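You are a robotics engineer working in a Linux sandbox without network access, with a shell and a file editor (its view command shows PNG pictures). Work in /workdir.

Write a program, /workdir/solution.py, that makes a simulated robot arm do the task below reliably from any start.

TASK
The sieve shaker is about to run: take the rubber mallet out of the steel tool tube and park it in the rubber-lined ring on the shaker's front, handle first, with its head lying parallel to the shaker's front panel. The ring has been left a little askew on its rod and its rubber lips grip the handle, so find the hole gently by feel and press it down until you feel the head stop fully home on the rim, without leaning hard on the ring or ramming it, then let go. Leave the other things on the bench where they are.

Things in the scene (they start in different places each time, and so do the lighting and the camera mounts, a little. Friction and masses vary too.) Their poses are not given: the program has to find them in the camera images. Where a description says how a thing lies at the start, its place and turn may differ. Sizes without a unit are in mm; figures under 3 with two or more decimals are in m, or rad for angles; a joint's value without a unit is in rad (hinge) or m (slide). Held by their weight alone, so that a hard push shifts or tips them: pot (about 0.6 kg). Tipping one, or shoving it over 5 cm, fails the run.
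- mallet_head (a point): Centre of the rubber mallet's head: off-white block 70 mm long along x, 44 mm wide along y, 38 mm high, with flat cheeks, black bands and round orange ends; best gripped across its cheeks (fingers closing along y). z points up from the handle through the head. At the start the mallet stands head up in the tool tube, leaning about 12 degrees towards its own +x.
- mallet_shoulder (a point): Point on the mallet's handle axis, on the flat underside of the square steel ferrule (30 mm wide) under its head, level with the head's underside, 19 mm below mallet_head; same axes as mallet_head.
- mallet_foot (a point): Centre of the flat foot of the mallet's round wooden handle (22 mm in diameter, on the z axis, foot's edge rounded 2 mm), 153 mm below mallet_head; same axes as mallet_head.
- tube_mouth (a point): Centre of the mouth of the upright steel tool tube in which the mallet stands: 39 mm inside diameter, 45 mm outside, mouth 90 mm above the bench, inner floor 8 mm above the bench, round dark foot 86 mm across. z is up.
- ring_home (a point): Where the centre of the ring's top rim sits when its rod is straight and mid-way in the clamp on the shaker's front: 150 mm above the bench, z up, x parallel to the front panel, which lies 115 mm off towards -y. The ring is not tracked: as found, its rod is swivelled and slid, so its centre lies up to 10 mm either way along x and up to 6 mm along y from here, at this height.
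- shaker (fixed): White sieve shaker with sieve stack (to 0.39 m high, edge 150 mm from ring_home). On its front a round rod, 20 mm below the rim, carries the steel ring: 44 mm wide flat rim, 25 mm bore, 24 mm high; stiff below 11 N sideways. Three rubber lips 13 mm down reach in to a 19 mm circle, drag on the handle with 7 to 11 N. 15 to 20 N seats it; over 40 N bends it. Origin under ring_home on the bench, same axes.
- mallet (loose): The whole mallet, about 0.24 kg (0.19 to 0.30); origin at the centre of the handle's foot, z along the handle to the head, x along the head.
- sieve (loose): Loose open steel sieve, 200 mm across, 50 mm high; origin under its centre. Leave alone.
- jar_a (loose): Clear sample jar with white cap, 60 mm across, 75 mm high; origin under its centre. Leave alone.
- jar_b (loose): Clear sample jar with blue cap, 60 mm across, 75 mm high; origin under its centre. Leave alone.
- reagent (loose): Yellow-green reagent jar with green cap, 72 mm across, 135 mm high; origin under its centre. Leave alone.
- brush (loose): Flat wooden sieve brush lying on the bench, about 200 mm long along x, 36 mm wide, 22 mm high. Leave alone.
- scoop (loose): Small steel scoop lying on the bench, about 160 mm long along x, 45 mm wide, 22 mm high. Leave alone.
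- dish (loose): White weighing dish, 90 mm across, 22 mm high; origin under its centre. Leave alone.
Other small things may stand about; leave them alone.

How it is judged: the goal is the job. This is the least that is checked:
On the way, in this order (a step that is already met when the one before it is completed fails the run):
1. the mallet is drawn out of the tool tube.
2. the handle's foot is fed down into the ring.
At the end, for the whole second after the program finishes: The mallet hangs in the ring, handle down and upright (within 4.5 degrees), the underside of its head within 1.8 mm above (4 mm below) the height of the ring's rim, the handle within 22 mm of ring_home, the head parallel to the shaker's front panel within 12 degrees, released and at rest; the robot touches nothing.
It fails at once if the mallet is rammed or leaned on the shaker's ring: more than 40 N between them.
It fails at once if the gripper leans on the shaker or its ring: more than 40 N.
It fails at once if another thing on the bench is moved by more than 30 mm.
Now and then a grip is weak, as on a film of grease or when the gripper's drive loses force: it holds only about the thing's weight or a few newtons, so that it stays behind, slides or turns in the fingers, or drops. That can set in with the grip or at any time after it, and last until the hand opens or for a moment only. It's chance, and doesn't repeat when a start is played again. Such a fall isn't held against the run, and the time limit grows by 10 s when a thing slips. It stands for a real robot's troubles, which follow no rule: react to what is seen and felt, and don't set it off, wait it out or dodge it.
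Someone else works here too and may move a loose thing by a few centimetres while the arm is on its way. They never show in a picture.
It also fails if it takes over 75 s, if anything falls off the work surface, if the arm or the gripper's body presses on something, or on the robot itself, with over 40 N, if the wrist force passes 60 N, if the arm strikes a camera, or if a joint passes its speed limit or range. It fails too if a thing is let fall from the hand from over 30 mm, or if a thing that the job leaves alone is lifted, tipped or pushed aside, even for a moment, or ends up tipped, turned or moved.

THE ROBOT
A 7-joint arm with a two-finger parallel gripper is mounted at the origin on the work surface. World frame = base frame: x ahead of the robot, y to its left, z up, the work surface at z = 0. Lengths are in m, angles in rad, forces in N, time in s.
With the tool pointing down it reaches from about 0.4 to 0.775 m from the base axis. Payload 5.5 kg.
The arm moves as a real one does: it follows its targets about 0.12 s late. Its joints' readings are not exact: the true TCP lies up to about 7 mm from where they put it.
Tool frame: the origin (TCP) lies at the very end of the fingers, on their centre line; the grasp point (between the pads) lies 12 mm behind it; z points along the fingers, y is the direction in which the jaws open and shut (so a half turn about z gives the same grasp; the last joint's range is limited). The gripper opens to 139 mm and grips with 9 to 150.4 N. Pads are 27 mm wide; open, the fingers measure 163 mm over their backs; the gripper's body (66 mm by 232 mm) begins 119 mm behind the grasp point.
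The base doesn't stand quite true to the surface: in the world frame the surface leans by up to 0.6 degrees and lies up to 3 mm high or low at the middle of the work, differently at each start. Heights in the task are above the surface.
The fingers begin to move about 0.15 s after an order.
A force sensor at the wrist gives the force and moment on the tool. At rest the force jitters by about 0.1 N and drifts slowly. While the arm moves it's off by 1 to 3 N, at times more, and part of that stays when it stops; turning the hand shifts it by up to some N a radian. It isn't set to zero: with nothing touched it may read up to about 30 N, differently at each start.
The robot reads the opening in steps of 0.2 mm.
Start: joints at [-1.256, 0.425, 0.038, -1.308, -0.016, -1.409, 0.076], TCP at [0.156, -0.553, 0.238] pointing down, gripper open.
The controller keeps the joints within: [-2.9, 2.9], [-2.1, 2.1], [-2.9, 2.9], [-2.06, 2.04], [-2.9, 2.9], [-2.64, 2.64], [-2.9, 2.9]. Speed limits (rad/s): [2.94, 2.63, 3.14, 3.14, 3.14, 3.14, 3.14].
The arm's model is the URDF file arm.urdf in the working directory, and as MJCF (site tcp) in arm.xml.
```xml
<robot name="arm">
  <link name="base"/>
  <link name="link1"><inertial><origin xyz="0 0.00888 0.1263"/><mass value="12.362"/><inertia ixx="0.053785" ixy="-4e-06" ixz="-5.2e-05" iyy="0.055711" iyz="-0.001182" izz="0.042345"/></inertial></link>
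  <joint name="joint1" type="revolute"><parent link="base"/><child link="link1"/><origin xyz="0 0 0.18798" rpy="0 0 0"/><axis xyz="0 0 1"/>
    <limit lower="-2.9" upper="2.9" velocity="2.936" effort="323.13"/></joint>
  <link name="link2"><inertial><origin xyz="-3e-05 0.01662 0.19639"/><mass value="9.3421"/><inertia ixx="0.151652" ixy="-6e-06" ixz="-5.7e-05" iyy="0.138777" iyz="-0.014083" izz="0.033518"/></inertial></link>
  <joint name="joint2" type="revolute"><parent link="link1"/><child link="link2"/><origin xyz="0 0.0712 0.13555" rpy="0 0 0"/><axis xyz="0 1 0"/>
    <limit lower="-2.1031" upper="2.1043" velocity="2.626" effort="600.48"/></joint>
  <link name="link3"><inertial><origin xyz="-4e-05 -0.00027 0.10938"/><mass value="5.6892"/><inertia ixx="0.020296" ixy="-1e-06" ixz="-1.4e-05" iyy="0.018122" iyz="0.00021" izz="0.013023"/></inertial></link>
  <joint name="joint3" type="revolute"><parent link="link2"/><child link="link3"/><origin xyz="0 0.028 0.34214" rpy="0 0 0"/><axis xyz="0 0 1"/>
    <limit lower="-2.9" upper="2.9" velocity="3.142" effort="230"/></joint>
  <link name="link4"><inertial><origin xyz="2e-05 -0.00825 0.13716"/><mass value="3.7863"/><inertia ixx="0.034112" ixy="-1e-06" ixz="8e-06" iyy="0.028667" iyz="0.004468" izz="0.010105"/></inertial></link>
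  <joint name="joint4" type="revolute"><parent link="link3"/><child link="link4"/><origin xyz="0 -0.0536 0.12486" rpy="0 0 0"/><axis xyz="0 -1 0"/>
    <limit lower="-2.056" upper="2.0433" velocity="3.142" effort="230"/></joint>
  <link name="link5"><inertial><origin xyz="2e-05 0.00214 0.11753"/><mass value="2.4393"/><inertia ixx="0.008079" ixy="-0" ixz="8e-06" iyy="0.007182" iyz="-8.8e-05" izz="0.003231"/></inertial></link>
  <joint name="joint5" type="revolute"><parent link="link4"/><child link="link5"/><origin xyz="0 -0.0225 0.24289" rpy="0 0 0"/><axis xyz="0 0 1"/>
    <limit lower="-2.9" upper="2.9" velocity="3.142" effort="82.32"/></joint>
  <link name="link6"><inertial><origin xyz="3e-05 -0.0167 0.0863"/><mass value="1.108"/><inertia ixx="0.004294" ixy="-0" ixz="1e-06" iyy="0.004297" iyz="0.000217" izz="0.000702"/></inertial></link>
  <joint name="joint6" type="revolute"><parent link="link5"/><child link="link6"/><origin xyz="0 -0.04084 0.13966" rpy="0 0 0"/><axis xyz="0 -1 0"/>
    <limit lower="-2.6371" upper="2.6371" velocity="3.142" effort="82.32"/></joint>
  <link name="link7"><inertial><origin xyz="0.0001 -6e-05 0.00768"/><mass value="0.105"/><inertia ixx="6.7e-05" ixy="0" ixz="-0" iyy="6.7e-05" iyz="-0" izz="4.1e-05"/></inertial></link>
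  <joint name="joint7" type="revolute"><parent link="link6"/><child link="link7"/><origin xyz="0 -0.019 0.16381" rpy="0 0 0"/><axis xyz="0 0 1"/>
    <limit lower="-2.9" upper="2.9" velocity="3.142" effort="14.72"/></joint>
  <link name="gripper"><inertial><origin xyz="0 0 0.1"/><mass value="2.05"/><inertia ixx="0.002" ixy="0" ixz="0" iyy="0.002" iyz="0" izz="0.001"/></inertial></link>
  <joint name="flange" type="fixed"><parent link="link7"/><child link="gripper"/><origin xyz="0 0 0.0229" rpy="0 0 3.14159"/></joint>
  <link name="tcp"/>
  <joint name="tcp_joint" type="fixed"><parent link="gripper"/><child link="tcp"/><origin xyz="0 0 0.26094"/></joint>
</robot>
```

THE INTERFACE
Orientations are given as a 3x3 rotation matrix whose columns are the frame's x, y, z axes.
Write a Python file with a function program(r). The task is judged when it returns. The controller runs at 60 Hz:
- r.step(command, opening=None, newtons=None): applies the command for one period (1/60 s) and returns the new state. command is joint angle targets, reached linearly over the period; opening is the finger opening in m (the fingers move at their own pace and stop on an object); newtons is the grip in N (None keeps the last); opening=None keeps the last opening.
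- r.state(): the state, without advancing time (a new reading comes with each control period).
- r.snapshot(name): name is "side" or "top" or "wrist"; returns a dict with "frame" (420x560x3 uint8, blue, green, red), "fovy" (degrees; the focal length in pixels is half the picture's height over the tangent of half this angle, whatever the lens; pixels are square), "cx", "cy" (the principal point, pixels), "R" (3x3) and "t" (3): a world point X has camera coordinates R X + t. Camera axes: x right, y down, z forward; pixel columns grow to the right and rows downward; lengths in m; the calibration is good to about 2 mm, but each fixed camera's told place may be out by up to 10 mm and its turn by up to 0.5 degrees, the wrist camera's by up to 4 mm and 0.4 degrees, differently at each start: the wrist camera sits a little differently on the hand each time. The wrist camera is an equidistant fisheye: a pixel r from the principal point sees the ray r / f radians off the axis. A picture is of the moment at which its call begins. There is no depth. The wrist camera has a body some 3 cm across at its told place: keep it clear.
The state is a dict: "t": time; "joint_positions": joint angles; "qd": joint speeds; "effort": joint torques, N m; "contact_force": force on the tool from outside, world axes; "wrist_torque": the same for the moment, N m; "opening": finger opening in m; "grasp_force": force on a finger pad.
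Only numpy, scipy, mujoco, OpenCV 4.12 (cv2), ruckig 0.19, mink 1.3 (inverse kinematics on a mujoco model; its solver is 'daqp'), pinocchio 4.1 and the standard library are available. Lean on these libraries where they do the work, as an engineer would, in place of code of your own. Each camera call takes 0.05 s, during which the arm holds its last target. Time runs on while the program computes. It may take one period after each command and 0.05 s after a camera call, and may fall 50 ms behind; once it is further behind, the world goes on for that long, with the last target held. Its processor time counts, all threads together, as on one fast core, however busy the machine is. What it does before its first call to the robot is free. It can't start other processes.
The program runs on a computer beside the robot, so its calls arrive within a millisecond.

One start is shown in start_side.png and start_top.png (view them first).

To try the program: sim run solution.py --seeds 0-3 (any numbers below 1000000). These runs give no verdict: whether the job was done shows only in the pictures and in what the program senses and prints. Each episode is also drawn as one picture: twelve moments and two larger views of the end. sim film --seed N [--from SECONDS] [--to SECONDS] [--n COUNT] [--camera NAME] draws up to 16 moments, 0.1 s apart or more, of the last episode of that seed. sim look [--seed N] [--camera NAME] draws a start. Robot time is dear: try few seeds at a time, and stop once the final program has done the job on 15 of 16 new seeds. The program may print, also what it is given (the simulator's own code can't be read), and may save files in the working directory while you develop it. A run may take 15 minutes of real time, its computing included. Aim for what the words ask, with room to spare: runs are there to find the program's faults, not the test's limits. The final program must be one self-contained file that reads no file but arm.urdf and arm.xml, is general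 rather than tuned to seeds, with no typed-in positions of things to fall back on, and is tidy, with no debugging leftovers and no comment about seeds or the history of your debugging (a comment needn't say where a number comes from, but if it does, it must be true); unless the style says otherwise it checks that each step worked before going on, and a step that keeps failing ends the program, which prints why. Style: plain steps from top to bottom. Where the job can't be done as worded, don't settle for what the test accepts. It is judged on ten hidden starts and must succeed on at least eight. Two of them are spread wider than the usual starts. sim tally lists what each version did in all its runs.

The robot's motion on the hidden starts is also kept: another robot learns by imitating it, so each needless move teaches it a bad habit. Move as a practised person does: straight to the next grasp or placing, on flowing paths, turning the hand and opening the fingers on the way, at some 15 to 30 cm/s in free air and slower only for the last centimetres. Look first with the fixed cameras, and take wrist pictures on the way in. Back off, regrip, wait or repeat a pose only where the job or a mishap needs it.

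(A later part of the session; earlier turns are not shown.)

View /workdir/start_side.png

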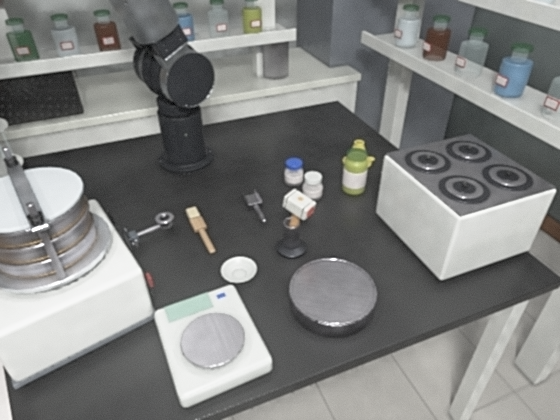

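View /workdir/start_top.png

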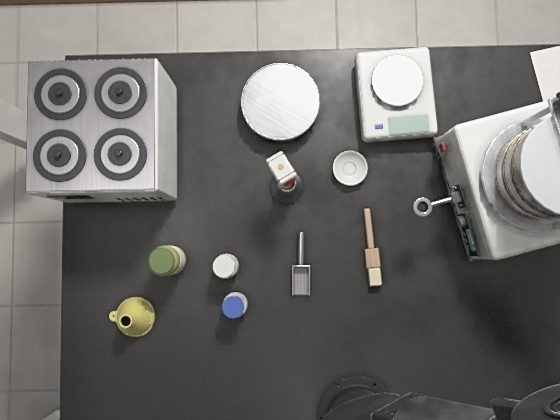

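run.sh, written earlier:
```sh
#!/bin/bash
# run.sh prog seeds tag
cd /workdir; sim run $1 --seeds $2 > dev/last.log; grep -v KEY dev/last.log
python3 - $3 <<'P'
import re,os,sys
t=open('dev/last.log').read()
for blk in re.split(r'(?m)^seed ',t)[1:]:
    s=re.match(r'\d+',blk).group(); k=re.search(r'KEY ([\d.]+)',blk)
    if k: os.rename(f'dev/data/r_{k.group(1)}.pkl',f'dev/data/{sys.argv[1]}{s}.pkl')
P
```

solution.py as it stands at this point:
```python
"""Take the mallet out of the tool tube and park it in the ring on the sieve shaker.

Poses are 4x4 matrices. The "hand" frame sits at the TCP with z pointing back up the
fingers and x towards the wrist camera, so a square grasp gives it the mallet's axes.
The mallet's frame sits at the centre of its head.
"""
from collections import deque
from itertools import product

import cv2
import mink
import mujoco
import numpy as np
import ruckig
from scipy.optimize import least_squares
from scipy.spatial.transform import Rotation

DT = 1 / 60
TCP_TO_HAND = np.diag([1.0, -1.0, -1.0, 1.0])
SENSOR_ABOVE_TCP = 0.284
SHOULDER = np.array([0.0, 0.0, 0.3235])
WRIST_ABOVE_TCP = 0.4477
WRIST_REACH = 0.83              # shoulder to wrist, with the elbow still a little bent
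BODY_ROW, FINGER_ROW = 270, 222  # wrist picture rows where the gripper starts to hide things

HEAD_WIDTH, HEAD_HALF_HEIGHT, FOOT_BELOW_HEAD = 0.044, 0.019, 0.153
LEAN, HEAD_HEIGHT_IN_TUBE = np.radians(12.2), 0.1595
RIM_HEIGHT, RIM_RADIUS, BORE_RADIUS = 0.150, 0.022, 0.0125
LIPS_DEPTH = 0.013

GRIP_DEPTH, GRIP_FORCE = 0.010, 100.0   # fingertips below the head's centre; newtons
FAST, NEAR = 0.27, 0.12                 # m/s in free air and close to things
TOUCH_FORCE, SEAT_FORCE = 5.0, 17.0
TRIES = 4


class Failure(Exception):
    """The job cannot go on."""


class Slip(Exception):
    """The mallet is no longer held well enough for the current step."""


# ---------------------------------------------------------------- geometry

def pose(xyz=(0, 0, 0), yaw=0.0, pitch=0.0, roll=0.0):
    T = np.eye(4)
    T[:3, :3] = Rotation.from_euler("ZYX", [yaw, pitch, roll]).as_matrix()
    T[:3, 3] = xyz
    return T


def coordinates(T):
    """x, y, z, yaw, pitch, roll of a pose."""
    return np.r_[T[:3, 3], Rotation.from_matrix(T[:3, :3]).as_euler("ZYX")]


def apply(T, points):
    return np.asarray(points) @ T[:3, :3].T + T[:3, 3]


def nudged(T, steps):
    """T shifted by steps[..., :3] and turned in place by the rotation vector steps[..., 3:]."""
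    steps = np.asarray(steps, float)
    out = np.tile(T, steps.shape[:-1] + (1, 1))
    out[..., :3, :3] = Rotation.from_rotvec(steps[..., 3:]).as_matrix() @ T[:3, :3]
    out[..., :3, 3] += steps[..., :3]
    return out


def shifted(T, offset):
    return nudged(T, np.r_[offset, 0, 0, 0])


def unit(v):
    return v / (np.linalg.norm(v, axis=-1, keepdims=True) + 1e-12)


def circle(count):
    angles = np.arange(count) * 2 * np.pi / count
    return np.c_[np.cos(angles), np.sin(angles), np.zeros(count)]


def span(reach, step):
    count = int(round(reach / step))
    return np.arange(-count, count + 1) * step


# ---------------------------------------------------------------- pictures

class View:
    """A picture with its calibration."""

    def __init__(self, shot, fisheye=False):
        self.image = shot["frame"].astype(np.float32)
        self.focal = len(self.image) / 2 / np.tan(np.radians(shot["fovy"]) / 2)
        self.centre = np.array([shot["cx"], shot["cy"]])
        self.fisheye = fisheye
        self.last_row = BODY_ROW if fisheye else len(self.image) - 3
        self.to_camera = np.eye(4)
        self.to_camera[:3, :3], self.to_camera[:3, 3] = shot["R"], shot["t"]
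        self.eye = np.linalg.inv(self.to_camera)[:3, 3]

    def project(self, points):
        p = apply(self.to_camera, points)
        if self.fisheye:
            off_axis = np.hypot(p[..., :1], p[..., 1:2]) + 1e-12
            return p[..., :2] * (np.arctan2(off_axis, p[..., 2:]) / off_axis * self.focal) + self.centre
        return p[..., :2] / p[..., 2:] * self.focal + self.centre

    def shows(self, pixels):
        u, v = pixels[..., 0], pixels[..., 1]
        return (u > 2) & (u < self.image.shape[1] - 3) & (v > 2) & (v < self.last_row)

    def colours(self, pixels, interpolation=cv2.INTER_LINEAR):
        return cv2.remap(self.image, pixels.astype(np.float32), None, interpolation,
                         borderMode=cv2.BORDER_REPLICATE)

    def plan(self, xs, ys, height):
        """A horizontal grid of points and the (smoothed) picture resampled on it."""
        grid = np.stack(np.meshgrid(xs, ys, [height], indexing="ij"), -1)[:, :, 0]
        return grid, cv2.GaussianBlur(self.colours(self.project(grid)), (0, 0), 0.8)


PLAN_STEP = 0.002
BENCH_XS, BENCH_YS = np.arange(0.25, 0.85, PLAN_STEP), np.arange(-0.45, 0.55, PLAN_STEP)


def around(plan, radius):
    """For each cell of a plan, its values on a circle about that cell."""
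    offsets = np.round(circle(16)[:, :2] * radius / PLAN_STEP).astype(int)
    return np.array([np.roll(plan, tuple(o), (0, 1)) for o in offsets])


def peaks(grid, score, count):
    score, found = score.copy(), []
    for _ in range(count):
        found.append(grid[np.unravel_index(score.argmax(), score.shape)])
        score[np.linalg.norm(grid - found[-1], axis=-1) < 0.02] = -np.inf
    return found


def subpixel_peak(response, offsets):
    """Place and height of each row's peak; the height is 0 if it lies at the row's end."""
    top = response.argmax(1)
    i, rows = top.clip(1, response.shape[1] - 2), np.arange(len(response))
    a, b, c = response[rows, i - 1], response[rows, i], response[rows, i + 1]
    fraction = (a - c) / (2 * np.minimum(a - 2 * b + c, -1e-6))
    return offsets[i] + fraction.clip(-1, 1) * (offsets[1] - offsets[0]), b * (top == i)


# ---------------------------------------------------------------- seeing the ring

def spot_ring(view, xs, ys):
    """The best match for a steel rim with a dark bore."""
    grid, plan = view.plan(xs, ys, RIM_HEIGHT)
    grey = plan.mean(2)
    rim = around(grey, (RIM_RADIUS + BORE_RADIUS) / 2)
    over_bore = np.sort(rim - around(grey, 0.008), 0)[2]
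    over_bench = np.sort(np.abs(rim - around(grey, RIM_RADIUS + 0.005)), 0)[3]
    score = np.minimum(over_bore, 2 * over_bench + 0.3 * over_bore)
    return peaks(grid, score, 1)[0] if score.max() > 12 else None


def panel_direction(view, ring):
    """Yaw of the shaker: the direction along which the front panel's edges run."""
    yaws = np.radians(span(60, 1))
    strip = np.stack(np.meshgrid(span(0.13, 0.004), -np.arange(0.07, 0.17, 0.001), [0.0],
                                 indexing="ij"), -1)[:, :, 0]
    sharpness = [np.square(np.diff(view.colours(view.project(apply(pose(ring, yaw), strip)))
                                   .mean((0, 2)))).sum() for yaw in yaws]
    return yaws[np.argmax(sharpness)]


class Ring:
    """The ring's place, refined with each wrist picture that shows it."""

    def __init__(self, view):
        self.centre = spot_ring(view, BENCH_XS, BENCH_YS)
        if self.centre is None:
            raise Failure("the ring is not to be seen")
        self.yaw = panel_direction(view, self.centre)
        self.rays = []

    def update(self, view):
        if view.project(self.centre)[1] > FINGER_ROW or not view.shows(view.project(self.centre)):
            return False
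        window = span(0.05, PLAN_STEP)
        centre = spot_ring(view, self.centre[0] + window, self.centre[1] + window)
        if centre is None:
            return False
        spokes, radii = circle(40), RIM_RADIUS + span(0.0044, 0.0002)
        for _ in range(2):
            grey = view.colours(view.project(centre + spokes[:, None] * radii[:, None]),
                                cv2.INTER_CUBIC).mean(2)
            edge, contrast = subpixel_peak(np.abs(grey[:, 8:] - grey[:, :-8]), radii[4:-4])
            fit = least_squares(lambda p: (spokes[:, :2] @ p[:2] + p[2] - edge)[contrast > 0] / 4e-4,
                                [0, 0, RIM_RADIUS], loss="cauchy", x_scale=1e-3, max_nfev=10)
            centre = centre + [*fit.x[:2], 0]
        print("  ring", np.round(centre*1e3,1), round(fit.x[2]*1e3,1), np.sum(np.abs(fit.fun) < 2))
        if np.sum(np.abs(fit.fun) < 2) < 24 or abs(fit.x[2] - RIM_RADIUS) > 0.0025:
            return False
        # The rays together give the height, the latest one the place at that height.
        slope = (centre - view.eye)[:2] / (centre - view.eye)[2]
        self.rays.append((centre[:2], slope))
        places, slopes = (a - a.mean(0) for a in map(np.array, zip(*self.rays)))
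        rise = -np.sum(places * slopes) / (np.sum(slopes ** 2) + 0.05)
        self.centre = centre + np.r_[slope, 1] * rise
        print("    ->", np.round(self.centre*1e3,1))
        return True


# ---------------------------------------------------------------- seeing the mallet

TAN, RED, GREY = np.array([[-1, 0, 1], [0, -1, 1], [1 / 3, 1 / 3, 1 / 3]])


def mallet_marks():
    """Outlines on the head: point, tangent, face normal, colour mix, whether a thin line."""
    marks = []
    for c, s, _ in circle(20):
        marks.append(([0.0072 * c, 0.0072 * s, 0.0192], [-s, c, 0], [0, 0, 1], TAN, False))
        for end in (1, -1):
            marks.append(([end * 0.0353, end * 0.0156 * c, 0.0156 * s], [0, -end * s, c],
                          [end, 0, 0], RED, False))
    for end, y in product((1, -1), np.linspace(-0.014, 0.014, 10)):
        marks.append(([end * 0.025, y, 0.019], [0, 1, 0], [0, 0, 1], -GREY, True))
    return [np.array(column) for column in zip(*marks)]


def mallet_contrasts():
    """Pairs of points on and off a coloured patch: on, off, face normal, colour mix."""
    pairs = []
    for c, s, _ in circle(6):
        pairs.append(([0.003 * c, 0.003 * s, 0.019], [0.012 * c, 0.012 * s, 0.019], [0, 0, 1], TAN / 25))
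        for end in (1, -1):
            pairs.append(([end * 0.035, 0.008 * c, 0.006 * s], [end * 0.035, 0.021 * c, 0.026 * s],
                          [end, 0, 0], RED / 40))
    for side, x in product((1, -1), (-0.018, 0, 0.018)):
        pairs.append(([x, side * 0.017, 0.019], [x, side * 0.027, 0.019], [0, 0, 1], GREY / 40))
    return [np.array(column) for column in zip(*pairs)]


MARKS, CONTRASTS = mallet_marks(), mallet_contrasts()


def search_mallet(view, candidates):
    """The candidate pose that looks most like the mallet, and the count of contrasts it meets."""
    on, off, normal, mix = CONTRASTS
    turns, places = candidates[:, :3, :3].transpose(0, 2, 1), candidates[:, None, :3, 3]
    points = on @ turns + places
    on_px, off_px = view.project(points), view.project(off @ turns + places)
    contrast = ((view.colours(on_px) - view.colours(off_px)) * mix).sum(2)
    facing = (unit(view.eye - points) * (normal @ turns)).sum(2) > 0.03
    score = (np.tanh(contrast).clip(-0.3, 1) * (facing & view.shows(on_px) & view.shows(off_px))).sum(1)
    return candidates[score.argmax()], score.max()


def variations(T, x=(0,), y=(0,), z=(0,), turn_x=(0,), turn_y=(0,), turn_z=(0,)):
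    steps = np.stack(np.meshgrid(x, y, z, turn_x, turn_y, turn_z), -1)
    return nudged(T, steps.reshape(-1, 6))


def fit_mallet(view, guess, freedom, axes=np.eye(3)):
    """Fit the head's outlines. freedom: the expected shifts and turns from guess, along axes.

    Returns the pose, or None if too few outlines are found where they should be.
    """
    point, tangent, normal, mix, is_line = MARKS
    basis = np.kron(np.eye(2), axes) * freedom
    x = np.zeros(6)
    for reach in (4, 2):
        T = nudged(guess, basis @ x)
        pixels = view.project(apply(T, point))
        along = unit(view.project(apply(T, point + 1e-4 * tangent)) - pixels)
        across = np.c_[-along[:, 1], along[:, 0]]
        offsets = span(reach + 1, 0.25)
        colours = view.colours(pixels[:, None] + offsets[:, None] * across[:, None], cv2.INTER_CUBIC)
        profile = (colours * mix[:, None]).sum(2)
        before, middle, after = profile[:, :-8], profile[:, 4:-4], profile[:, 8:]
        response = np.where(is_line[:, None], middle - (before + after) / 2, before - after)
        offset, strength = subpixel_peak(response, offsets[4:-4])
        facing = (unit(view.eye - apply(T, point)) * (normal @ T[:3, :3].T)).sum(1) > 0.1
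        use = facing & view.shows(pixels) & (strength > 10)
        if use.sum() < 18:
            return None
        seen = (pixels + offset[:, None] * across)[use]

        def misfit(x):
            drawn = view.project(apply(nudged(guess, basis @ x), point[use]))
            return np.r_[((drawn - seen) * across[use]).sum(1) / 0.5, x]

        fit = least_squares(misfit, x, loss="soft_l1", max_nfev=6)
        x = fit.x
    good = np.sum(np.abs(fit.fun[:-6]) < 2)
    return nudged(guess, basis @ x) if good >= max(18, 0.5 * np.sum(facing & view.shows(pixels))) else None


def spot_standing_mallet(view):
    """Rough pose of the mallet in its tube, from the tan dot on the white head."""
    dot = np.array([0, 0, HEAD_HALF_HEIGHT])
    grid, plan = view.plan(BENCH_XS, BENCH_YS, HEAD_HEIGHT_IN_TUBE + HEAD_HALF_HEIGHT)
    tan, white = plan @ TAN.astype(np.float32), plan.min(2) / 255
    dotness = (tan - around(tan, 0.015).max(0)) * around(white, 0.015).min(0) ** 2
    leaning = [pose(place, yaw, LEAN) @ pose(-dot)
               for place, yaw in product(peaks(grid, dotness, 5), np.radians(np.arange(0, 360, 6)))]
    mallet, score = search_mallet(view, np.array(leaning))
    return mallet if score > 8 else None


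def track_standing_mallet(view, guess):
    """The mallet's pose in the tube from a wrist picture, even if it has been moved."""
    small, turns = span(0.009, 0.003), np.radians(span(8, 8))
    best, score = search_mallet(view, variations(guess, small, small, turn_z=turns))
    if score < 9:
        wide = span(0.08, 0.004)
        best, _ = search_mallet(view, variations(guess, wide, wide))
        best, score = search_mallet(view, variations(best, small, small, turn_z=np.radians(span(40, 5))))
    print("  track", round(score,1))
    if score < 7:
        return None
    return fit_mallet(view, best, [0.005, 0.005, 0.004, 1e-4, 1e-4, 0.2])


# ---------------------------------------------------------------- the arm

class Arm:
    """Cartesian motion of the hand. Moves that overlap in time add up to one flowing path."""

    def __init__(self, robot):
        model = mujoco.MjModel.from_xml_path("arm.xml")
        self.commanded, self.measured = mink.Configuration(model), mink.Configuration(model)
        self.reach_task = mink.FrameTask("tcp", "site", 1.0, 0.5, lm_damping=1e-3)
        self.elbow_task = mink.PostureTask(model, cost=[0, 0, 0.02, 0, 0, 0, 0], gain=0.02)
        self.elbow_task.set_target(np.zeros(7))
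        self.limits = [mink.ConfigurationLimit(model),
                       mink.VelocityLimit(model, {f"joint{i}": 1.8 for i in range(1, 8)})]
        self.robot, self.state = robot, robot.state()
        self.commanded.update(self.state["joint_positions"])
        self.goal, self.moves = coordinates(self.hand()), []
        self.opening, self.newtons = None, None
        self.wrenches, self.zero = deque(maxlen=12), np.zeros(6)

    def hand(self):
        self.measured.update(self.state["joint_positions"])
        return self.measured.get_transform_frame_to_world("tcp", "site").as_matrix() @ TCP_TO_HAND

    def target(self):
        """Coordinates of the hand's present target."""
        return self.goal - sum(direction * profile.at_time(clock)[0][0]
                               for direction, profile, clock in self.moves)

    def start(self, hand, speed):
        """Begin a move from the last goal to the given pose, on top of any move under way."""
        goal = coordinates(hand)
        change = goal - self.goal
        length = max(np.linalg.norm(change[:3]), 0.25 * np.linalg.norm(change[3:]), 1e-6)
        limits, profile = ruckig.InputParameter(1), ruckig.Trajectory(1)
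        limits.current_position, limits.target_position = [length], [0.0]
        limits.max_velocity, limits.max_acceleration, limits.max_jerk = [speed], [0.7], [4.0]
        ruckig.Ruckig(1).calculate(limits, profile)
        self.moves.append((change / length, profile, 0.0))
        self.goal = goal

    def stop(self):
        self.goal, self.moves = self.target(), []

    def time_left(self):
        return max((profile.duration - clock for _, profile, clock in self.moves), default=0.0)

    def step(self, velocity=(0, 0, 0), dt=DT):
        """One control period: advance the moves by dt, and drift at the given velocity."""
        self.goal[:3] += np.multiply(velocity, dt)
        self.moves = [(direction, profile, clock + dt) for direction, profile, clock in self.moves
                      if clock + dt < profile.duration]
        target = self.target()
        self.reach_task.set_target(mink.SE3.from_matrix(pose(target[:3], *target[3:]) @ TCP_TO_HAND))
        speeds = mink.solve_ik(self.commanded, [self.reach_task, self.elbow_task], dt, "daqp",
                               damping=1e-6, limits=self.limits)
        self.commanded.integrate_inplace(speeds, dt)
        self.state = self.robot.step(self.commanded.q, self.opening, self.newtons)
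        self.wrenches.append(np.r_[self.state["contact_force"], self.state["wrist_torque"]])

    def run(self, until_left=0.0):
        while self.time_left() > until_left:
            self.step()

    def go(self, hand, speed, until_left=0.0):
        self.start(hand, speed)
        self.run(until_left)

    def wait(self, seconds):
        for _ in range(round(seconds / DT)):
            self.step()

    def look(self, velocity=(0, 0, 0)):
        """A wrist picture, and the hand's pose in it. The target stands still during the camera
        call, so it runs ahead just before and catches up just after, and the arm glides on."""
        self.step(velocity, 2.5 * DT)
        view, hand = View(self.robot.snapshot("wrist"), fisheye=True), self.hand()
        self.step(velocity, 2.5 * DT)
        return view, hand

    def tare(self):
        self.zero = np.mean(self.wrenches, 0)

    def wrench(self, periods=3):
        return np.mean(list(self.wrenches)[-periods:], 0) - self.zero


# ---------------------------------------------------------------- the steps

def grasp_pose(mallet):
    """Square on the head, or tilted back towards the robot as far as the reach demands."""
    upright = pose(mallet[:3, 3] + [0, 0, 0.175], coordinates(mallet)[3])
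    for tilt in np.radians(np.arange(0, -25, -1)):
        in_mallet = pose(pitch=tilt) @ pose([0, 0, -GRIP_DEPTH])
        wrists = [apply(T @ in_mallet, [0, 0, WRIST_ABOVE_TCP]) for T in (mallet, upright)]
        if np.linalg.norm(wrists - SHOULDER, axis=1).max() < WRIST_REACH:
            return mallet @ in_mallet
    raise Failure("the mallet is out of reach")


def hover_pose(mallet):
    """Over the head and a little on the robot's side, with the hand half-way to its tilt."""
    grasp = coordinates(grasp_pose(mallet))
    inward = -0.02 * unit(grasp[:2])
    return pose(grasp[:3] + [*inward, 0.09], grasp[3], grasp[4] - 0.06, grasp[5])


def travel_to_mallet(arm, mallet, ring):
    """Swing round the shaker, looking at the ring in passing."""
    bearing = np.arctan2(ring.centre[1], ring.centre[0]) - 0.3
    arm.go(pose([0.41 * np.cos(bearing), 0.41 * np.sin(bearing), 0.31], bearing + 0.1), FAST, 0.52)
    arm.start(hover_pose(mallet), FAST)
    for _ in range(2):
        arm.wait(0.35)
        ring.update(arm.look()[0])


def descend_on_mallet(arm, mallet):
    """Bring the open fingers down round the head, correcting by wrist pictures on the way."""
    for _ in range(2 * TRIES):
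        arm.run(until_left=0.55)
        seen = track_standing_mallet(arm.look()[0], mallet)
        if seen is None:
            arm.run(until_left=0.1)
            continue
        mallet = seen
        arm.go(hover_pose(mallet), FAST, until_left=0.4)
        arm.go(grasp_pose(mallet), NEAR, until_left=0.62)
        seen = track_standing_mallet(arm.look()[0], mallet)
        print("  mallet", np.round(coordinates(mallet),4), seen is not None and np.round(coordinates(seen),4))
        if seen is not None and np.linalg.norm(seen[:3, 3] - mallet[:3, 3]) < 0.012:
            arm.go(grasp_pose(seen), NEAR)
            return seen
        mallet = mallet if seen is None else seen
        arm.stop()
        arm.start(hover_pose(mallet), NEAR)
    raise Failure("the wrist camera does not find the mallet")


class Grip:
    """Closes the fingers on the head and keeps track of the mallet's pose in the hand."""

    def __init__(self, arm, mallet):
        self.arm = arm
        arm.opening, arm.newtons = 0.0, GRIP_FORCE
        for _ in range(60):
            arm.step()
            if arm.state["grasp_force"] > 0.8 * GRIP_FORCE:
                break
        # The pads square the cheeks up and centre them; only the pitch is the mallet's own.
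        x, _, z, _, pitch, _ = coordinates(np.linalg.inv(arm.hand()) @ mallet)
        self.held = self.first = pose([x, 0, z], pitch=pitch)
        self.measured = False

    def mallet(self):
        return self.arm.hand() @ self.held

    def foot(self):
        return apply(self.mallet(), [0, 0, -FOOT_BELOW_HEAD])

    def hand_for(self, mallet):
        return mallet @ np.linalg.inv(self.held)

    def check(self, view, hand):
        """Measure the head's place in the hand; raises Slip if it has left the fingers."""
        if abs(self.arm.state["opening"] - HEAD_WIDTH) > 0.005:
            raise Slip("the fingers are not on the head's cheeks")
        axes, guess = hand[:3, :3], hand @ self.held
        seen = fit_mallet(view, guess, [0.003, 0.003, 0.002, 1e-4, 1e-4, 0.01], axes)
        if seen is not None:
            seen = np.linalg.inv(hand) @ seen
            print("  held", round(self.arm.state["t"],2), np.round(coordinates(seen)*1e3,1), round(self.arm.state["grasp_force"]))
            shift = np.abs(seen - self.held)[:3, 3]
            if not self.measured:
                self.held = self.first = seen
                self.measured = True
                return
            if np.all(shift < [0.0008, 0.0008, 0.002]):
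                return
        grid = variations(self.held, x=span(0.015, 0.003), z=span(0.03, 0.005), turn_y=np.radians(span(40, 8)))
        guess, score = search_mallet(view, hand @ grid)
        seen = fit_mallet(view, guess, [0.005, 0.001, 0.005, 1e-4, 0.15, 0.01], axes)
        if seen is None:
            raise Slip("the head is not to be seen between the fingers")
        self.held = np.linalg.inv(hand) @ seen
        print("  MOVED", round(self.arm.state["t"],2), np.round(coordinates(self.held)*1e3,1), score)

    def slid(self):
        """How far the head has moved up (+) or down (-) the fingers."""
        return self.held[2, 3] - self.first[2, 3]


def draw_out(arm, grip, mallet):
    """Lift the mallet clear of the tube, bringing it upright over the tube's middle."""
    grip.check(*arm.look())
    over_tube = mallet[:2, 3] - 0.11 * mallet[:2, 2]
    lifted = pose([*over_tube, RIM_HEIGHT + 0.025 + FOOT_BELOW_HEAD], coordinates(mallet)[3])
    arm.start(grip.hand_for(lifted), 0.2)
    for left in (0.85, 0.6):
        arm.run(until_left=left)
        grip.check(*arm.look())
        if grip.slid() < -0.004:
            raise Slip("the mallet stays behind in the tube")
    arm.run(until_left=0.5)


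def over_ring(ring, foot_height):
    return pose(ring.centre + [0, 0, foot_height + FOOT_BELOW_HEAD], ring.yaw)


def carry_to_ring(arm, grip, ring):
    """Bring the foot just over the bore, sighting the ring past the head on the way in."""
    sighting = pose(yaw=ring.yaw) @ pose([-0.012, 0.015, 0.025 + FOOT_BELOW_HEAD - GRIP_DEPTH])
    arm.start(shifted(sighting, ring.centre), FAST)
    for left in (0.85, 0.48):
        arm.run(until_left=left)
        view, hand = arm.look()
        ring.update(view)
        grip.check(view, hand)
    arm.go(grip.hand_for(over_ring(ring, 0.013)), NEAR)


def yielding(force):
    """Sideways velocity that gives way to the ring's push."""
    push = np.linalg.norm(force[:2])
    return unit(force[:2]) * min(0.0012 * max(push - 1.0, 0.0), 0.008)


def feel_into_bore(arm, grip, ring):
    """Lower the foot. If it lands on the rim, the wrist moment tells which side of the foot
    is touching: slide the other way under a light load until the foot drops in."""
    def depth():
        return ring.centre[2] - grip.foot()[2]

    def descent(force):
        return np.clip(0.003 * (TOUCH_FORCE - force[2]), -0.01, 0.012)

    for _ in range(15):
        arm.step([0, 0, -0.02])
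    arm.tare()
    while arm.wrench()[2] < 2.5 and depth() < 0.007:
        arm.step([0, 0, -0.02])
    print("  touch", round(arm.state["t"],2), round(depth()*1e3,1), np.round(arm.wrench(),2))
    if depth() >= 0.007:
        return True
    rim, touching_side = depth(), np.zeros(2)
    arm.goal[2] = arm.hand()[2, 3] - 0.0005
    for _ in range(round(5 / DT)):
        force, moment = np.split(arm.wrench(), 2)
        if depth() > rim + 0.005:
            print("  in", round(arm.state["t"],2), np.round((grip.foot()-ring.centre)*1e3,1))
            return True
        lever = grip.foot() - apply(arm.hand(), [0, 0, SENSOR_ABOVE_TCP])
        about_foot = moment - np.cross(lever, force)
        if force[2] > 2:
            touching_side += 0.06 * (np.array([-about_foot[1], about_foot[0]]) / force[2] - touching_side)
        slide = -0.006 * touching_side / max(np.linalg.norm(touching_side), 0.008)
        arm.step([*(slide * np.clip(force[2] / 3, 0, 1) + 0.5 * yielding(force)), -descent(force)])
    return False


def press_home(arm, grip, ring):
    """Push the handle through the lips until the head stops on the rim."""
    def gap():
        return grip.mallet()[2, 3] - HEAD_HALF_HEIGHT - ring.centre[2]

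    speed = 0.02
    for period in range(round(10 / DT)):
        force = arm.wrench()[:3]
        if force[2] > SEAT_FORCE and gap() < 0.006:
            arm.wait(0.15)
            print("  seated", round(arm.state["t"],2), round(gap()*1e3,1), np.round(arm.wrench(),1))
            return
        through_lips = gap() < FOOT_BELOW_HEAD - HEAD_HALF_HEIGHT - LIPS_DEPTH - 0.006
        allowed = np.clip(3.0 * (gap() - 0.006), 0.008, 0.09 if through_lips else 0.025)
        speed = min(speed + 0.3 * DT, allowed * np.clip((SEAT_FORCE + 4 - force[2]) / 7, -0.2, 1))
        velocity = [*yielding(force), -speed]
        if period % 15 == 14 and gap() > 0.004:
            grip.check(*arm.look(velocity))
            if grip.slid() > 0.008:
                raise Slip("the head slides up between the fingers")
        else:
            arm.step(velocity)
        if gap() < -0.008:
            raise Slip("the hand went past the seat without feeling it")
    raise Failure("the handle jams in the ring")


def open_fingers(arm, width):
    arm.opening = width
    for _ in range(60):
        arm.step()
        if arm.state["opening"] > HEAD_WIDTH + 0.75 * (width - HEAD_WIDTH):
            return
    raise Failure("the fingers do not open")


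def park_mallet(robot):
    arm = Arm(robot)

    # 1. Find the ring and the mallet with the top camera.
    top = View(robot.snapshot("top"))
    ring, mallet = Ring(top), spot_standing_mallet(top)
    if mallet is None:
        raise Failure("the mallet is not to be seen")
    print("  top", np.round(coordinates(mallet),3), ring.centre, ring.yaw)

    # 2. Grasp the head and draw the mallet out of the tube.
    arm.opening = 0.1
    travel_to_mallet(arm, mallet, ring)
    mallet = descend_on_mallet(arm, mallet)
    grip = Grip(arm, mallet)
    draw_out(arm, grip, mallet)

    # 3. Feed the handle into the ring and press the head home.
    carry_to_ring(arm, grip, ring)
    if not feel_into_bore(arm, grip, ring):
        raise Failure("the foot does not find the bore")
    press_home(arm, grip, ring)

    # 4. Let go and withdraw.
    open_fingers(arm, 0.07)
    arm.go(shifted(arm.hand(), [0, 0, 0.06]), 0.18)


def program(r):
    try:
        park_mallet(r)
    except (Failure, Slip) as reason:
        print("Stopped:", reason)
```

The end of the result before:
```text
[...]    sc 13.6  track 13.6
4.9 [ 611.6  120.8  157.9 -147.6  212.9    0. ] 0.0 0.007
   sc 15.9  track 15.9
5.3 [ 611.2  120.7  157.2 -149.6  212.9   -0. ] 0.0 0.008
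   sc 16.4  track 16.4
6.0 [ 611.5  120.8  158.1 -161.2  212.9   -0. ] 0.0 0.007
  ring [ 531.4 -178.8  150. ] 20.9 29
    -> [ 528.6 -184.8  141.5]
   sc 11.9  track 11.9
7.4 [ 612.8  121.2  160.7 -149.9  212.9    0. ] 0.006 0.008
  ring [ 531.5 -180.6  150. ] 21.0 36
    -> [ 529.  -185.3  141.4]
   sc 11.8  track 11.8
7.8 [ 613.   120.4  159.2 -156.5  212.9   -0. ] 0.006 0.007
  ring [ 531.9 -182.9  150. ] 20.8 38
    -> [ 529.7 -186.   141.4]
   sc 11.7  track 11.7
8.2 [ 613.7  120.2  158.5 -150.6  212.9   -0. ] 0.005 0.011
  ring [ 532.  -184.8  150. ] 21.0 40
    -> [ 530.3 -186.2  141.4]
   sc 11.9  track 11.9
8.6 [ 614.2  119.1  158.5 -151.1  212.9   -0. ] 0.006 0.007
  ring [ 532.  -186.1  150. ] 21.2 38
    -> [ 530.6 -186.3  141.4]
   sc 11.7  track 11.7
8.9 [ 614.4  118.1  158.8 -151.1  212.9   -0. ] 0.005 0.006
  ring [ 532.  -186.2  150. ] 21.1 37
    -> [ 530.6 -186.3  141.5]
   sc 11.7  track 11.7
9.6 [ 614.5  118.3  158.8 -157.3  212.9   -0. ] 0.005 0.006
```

```bash
cd /workdir; python3 - <<'E'
s=open('solution.py').read()
s=s.replace("LIPS_DEPTH = 0.013\n","LIPS_DEPTH = 0.013\nOUTLINE_BELOW_RIM = 0.005       # the ring's outline in a picture takes in some of its wall\n")
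s=s.replace("""        self.centre = centre + np.r_[slope, 1] * rise
""","""        self.centre = centre + np.r_[slope, 1] * rise + [0, 0, OUTLINE_BELOW_RIM]
""")
s=s.replace("def spot_ring(view, xs, ys):","def spot_ring(view, xs, ys, height):").replace("view.plan(xs, ys, RIM_HEIGHT)","view.plan(xs, ys, height)")
s=s.replace("spot_ring(view, BENCH_XS, BENCH_YS)","spot_ring(view, BENCH_XS, BENCH_YS, RIM_HEIGHT)").replace("self.centre[1] + window)","self.centre[1] + window,\n                           RIM_HEIGHT - OUTLINE_BELOW_RIM)")
open('solution.py','w').write(s)
E
dev/run.sh dev/w.py 5-8 c
```

```text
seed 5: ran (15.16 s, 0.11 s of it while the program computed)
  peaks (forces smoothed over 0.04 s; joint_speed as a share of its limit): {'wrist_N': 19.56, 'joint_speed': 0.22}
  printed:
      top [ 0.602  0.119  0.16  -0.209  0.213 -0.   ] [ 0.516 -0.182  0.15 ] -0.22689280275926285
      ring [ 531.3 -189.3  145. ] 21.5 37
        -> [ 531.3 -189.3  150. ]
      ring [ 531.  -187.8  145. ] 21.5 39
        -> [ 531.2 -187.9  148.4]
      track 11.8
      track 13.1
      mallet [ 0.6126  0.1197  0.1592 -0.1578  0.2129 -0.    ] [ 0.6112  0.1208  0.1568 -0.1536  0.2129 -0.    ]
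      held 4.97 [-0.1 -1.4 11.   0.   0.3  0. ] 100
      held 5.54 [ 0.  -1.4 11.3 -3.   0.3  0. ] 100
      held 5.79 [-0.  -1.3 11.  -0.4  0.3  0. ] 100
      ring [ 530.3 -184.2  145. ] 21.2 37
        -> [ 529.4 -185.6  146.8]
      held 6.74 [-0.2 -1.4 11.1  1.4  0.3  0. ] 100
      ring [ 530.9 -185.5  145. ] 21.1 37
        -> [ 530.2 -186.2  146.9]
      held 7.11 [ 0.  -1.5 11.3  4.3  0.3  0. ] 100
      touch 8.57 2.3 [ 0.09  0.85  2.72  0.19  0.06 -0.01]
      in 9.16 [-0.  -0.5 -7.5]
      held 9.47 [-0.1 -1.4 11.2  2.1  0.3  0. ] 100
      held 9.79 [-0.1 -1.5 11.2 -0.1  0.3  0. ] 100
      held 10.11 [-0.3 -1.5 10.4  0.2  0.3  0. ] 100
      held 10.43 [-0.1 -1.4 10.9 -0.4  0.3  0. ] 100
      held 10.74 [-0.1 -1.4 11.3  0.7  0.3  0. ] 100
      held 11.06 [ 0.  -1.4 11.6 -2.   0.3  0. ] 100
      held 11.38 [-0.  -1.4 11.2  0.7  0.3  0. ] 100
      held 11.69 [-0.  -1.5 11.2 -1.3  0.3  0. ] 100
      seated 12.79 -3.6 [-0.8  5.  20.9  1.1  0.4 -0.1]
seed 6: ran (15.11 s, 0.14 s of it while the program computed)
  peaks (forces smoothed over 0.04 s; joint_speed as a share of its limit): {'wrist_N': 18.66, 'joint_speed': 0.22}
  printed:
      top [ 0.59   0.121  0.16  -0.209  0.213 -0.   ] [ 0.528 -0.212  0.15 ] -0.05235987755982989
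      ring [ 538.  -205.7  145. ] 22.3 39
        -> [ 538.  -205.7  150. ]
      ring [ 536.5 -207.5  145. ] 22.1 40
        -> [ 535.8 -207.4  153.8]
      track 11.7
      track 13.9
      mallet [ 0.5969  0.127   0.1665 -0.199   0.2129  0.    ] [ 0.5967  0.1271  0.166  -0.1996  0.2129  0.    ]
      held 4.97 [ 0.2 -1.4 10.   4.1  0.3  0. ] 100
      held 5.49 [ 0.2 -1.4 10.   6.   0.3  0. ] 100
      held 5.74 [ 0.1 -1.4  9.7  6.9  0.3  0. ] 100
      ring [ 531.9 -209.7  145. ] 22.3 39
        -> [ 533.6 -206.4  156.9]
      held 6.78 [ 0.1 -1.2  9.4  0.4  0.3  0. ] 34
      ring [ 532.3 -208.5  145. ] 22.1 38
        -> [ 533.8 -206.7  157.3]
      held 7.14 [ 0.2 -1.3  9.9  2.1  0.3  0. ] 34
      touch 8.81 7.3 [-0.1  -0.   -0.04  0.    0.02  0.  ]
      held 9.12 [ 0.  -1.3  9.3  2.7  0.3  0. ] 34
      held 9.44 [ 0.  -1.3 11.6 -1.2  0.3 -0. ] 100
      held 9.76 [-0.1 -1.3 11.3  1.5  0.3  0. ] 100
      held 10.07 [-0.3 -1.4 10.6  4.6  0.3  0. ] 100
      held 10.39 [-0.  -1.3 11.5  0.4  0.3  0. ] 100
      held 10.71 [-0.1 -1.3 11.5  3.7  0.3  0. ] 100
      held 11.03 [ 0.2 -1.2 12.4  8.2  0.3  0. ] 100
      MOVED 11.03 [ -0.2  -1.3  10.1   8.1 -18.3   0.4] 16.324911244810544
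      held 11.34 [ -0.1  -1.5  10.2   2.5 -18.3   0.4] 100
      seated 12.74 -6.2 [-1.1  3.9 20.5  0.9  0.3 -0. ]
seed 7: ran (15.85 s, 0.13 s of it while the program computed)
  peaks (forces smoothed over 0.04 s; joint_speed as a share of its limit): {'wrist_N': 18.94, 'joint_speed': 0.24}
  printed:
      top [ 0.526  0.29   0.16   0.419  0.213 -0.   ] [ 0.538 -0.144  0.15 ] -0.12217304763960307
      ring [ 545.  -138.2  145. ] 21.7 40
        -> [ 545.  -138.2  150. ]
      ring [ 544.7 -139.   145. ] 22.0 40
        -> [ 544.5 -138.9  151.4]
      track 13.3
      track 14.5
      mallet [ 0.5306  0.2981  0.1658  0.3942  0.2129 -0.    ] [ 0.5298  0.2983  0.1638  0.3971  0.2129 -0.    ]
      held 5.4 [ 0.4  0.7 11.7 -0.7  0.3  0. ] 100
      held 5.92 [ 0.3  0.7 11.3  0.3  0.3  0. ] 100
      held 6.17 [ 0.4  0.7 11.8 -0.3  0.3 -0. ] 100
      ring [ 542.  -140.1  145. ] 21.7 39
        -> [ 542.5 -138.4  153.3]
      held 7.52 [0.6 0.8 8.3 0.7 0.3 0. ] 100
      MOVED 7.52 [  0.6   0.7   6.9   1.9 -18.    0.2] 17.435776761277154
      ring [ 542.1 -139.4  145. ] 21.9 39
        -> [ 542.7 -138.5  153.7]
      held 7.88 [  0.7   0.7   7.1   3.8 -18.    0.2] 100
      touch 9.57 7.0 [-0.03  0.29 -0.28  0.    0.02  0.  ]
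      held 9.88 [  0.6   0.8   6.8   1.9 -18.    0.2] 100
      held 10.2 [  0.5   0.7   6.7   2.9 -18.    0.2] 100
      held 10.52 [  0.5   0.7   6.6   3.5 -18.    0.2] 100
      held 10.83 [  0.5   0.7   6.7   4.7 -18.    0.2] 100
      held 11.15 [  0.6   0.8   7.    2.8 -18.    0.2] 100
      held 11.47 [  0.7   0.8   7.1   3.7 -18.    0.2] 100
      held 11.78 [  0.7   0.8   7.1   2.7 -18.    0.2] 100
      held 12.1 [  0.5   0.6   6.4   3.8 -18.    0.2] 100
      seated 13.48 -6.2 [-1.2  4.6 20.5  1.1  0.4 -0. ]
seed 8: ran (14.87 s, 0.12 s of it while the program computed)
  peaks (forces smoothed over 0.04 s; joint_speed as a share of its limit): {'wrist_N': 18.24, 'joint_speed': 0.3}
  printed:
      top [ 0.544  0.122  0.16  -0.105  0.213 -0.   ] [ 0.504 -0.132  0.15 ] 0.13962634015954636
      ring [ 512.2 -123.2  145. ] 22.0 39
        -> [ 512.2 -123.2  150. ]
      ring [ 510.9 -123.4  145. ] 22.0 39
        -> [ 510.8 -123.4  151.4]
      track 11.5
      track 12.9
      mallet [ 0.5484  0.1328  0.1617 -0.1518  0.2129 -0.    ] [ 0.5468  0.1327  0.1599 -0.1513  0.2129 -0.    ]
      held 4.88 [ 0.1  0.9 12.6 -3.1  0.1 -0. ] 100
      held 5.41 [ 0.2  1.  12.9 -3.7  0.1 -0. ] 100
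      held 5.66 [ 0.2  1.  13.  -4.8  0.1 -0. ] 100
      ring [ 506.7 -126.6  145. ] 22.3 38
        -> [ 508.  -123.6  155.9]
      held 6.39 [-0.1  0.9 12.2 -2.5  0.1 -0. ] 100
      ring [ 507.7 -126.3  145. ] 22.0 39
        -> [ 508.9 -124.5  156.3]
      held 6.76 [ 0.4  1.1 13.3 -0.9  0.1 -0. ] 100
      touch 8.47 7.2 [ 0.31  0.26 -0.51  0.01  0.02 -0.01]
      held 8.79 [ 0.2  1.1 12.8 -5.9  0.1 -0. ] 100
      held 9.11 [ 0.3  1.1 13.  -4.2  0.1 -0. ] 100
      held 9.43 [ 0.3  1.1 13.1 -4.3  0.1 -0. ] 100
      held 9.74 [ 0.4  1.1 13.6 -3.8  0.1 -0. ] 100
      held 10.06 [ 0.3  1.  12.9 -5.4  0.1 -0. ] 100
      held 10.38 [ 0.3  1.  13.2 -5.7  0.1 -0. ] 100
      held 10.69 [ 0.3  1.1 13.1 -6.6  0.1 -0. ] 100
      held 11.01 [ 0.1  1.  12.5 -4.7  0.1 -0. ] 100
      seated 12.51 -7.2 [-1.6  0.7 19.5 -0.1  0.5 -0.1]
seed 5 drawn, picture: /workdir/pics/film_37_5.png
seed 6 drawn, picture: /workdir/pics/film_37_6.png
seed 7 drawn, picture: /workdir/pics/film_37_7.png
seed 8 drawn, picture: /workdir/pics/film_37_8.png
4 run
```

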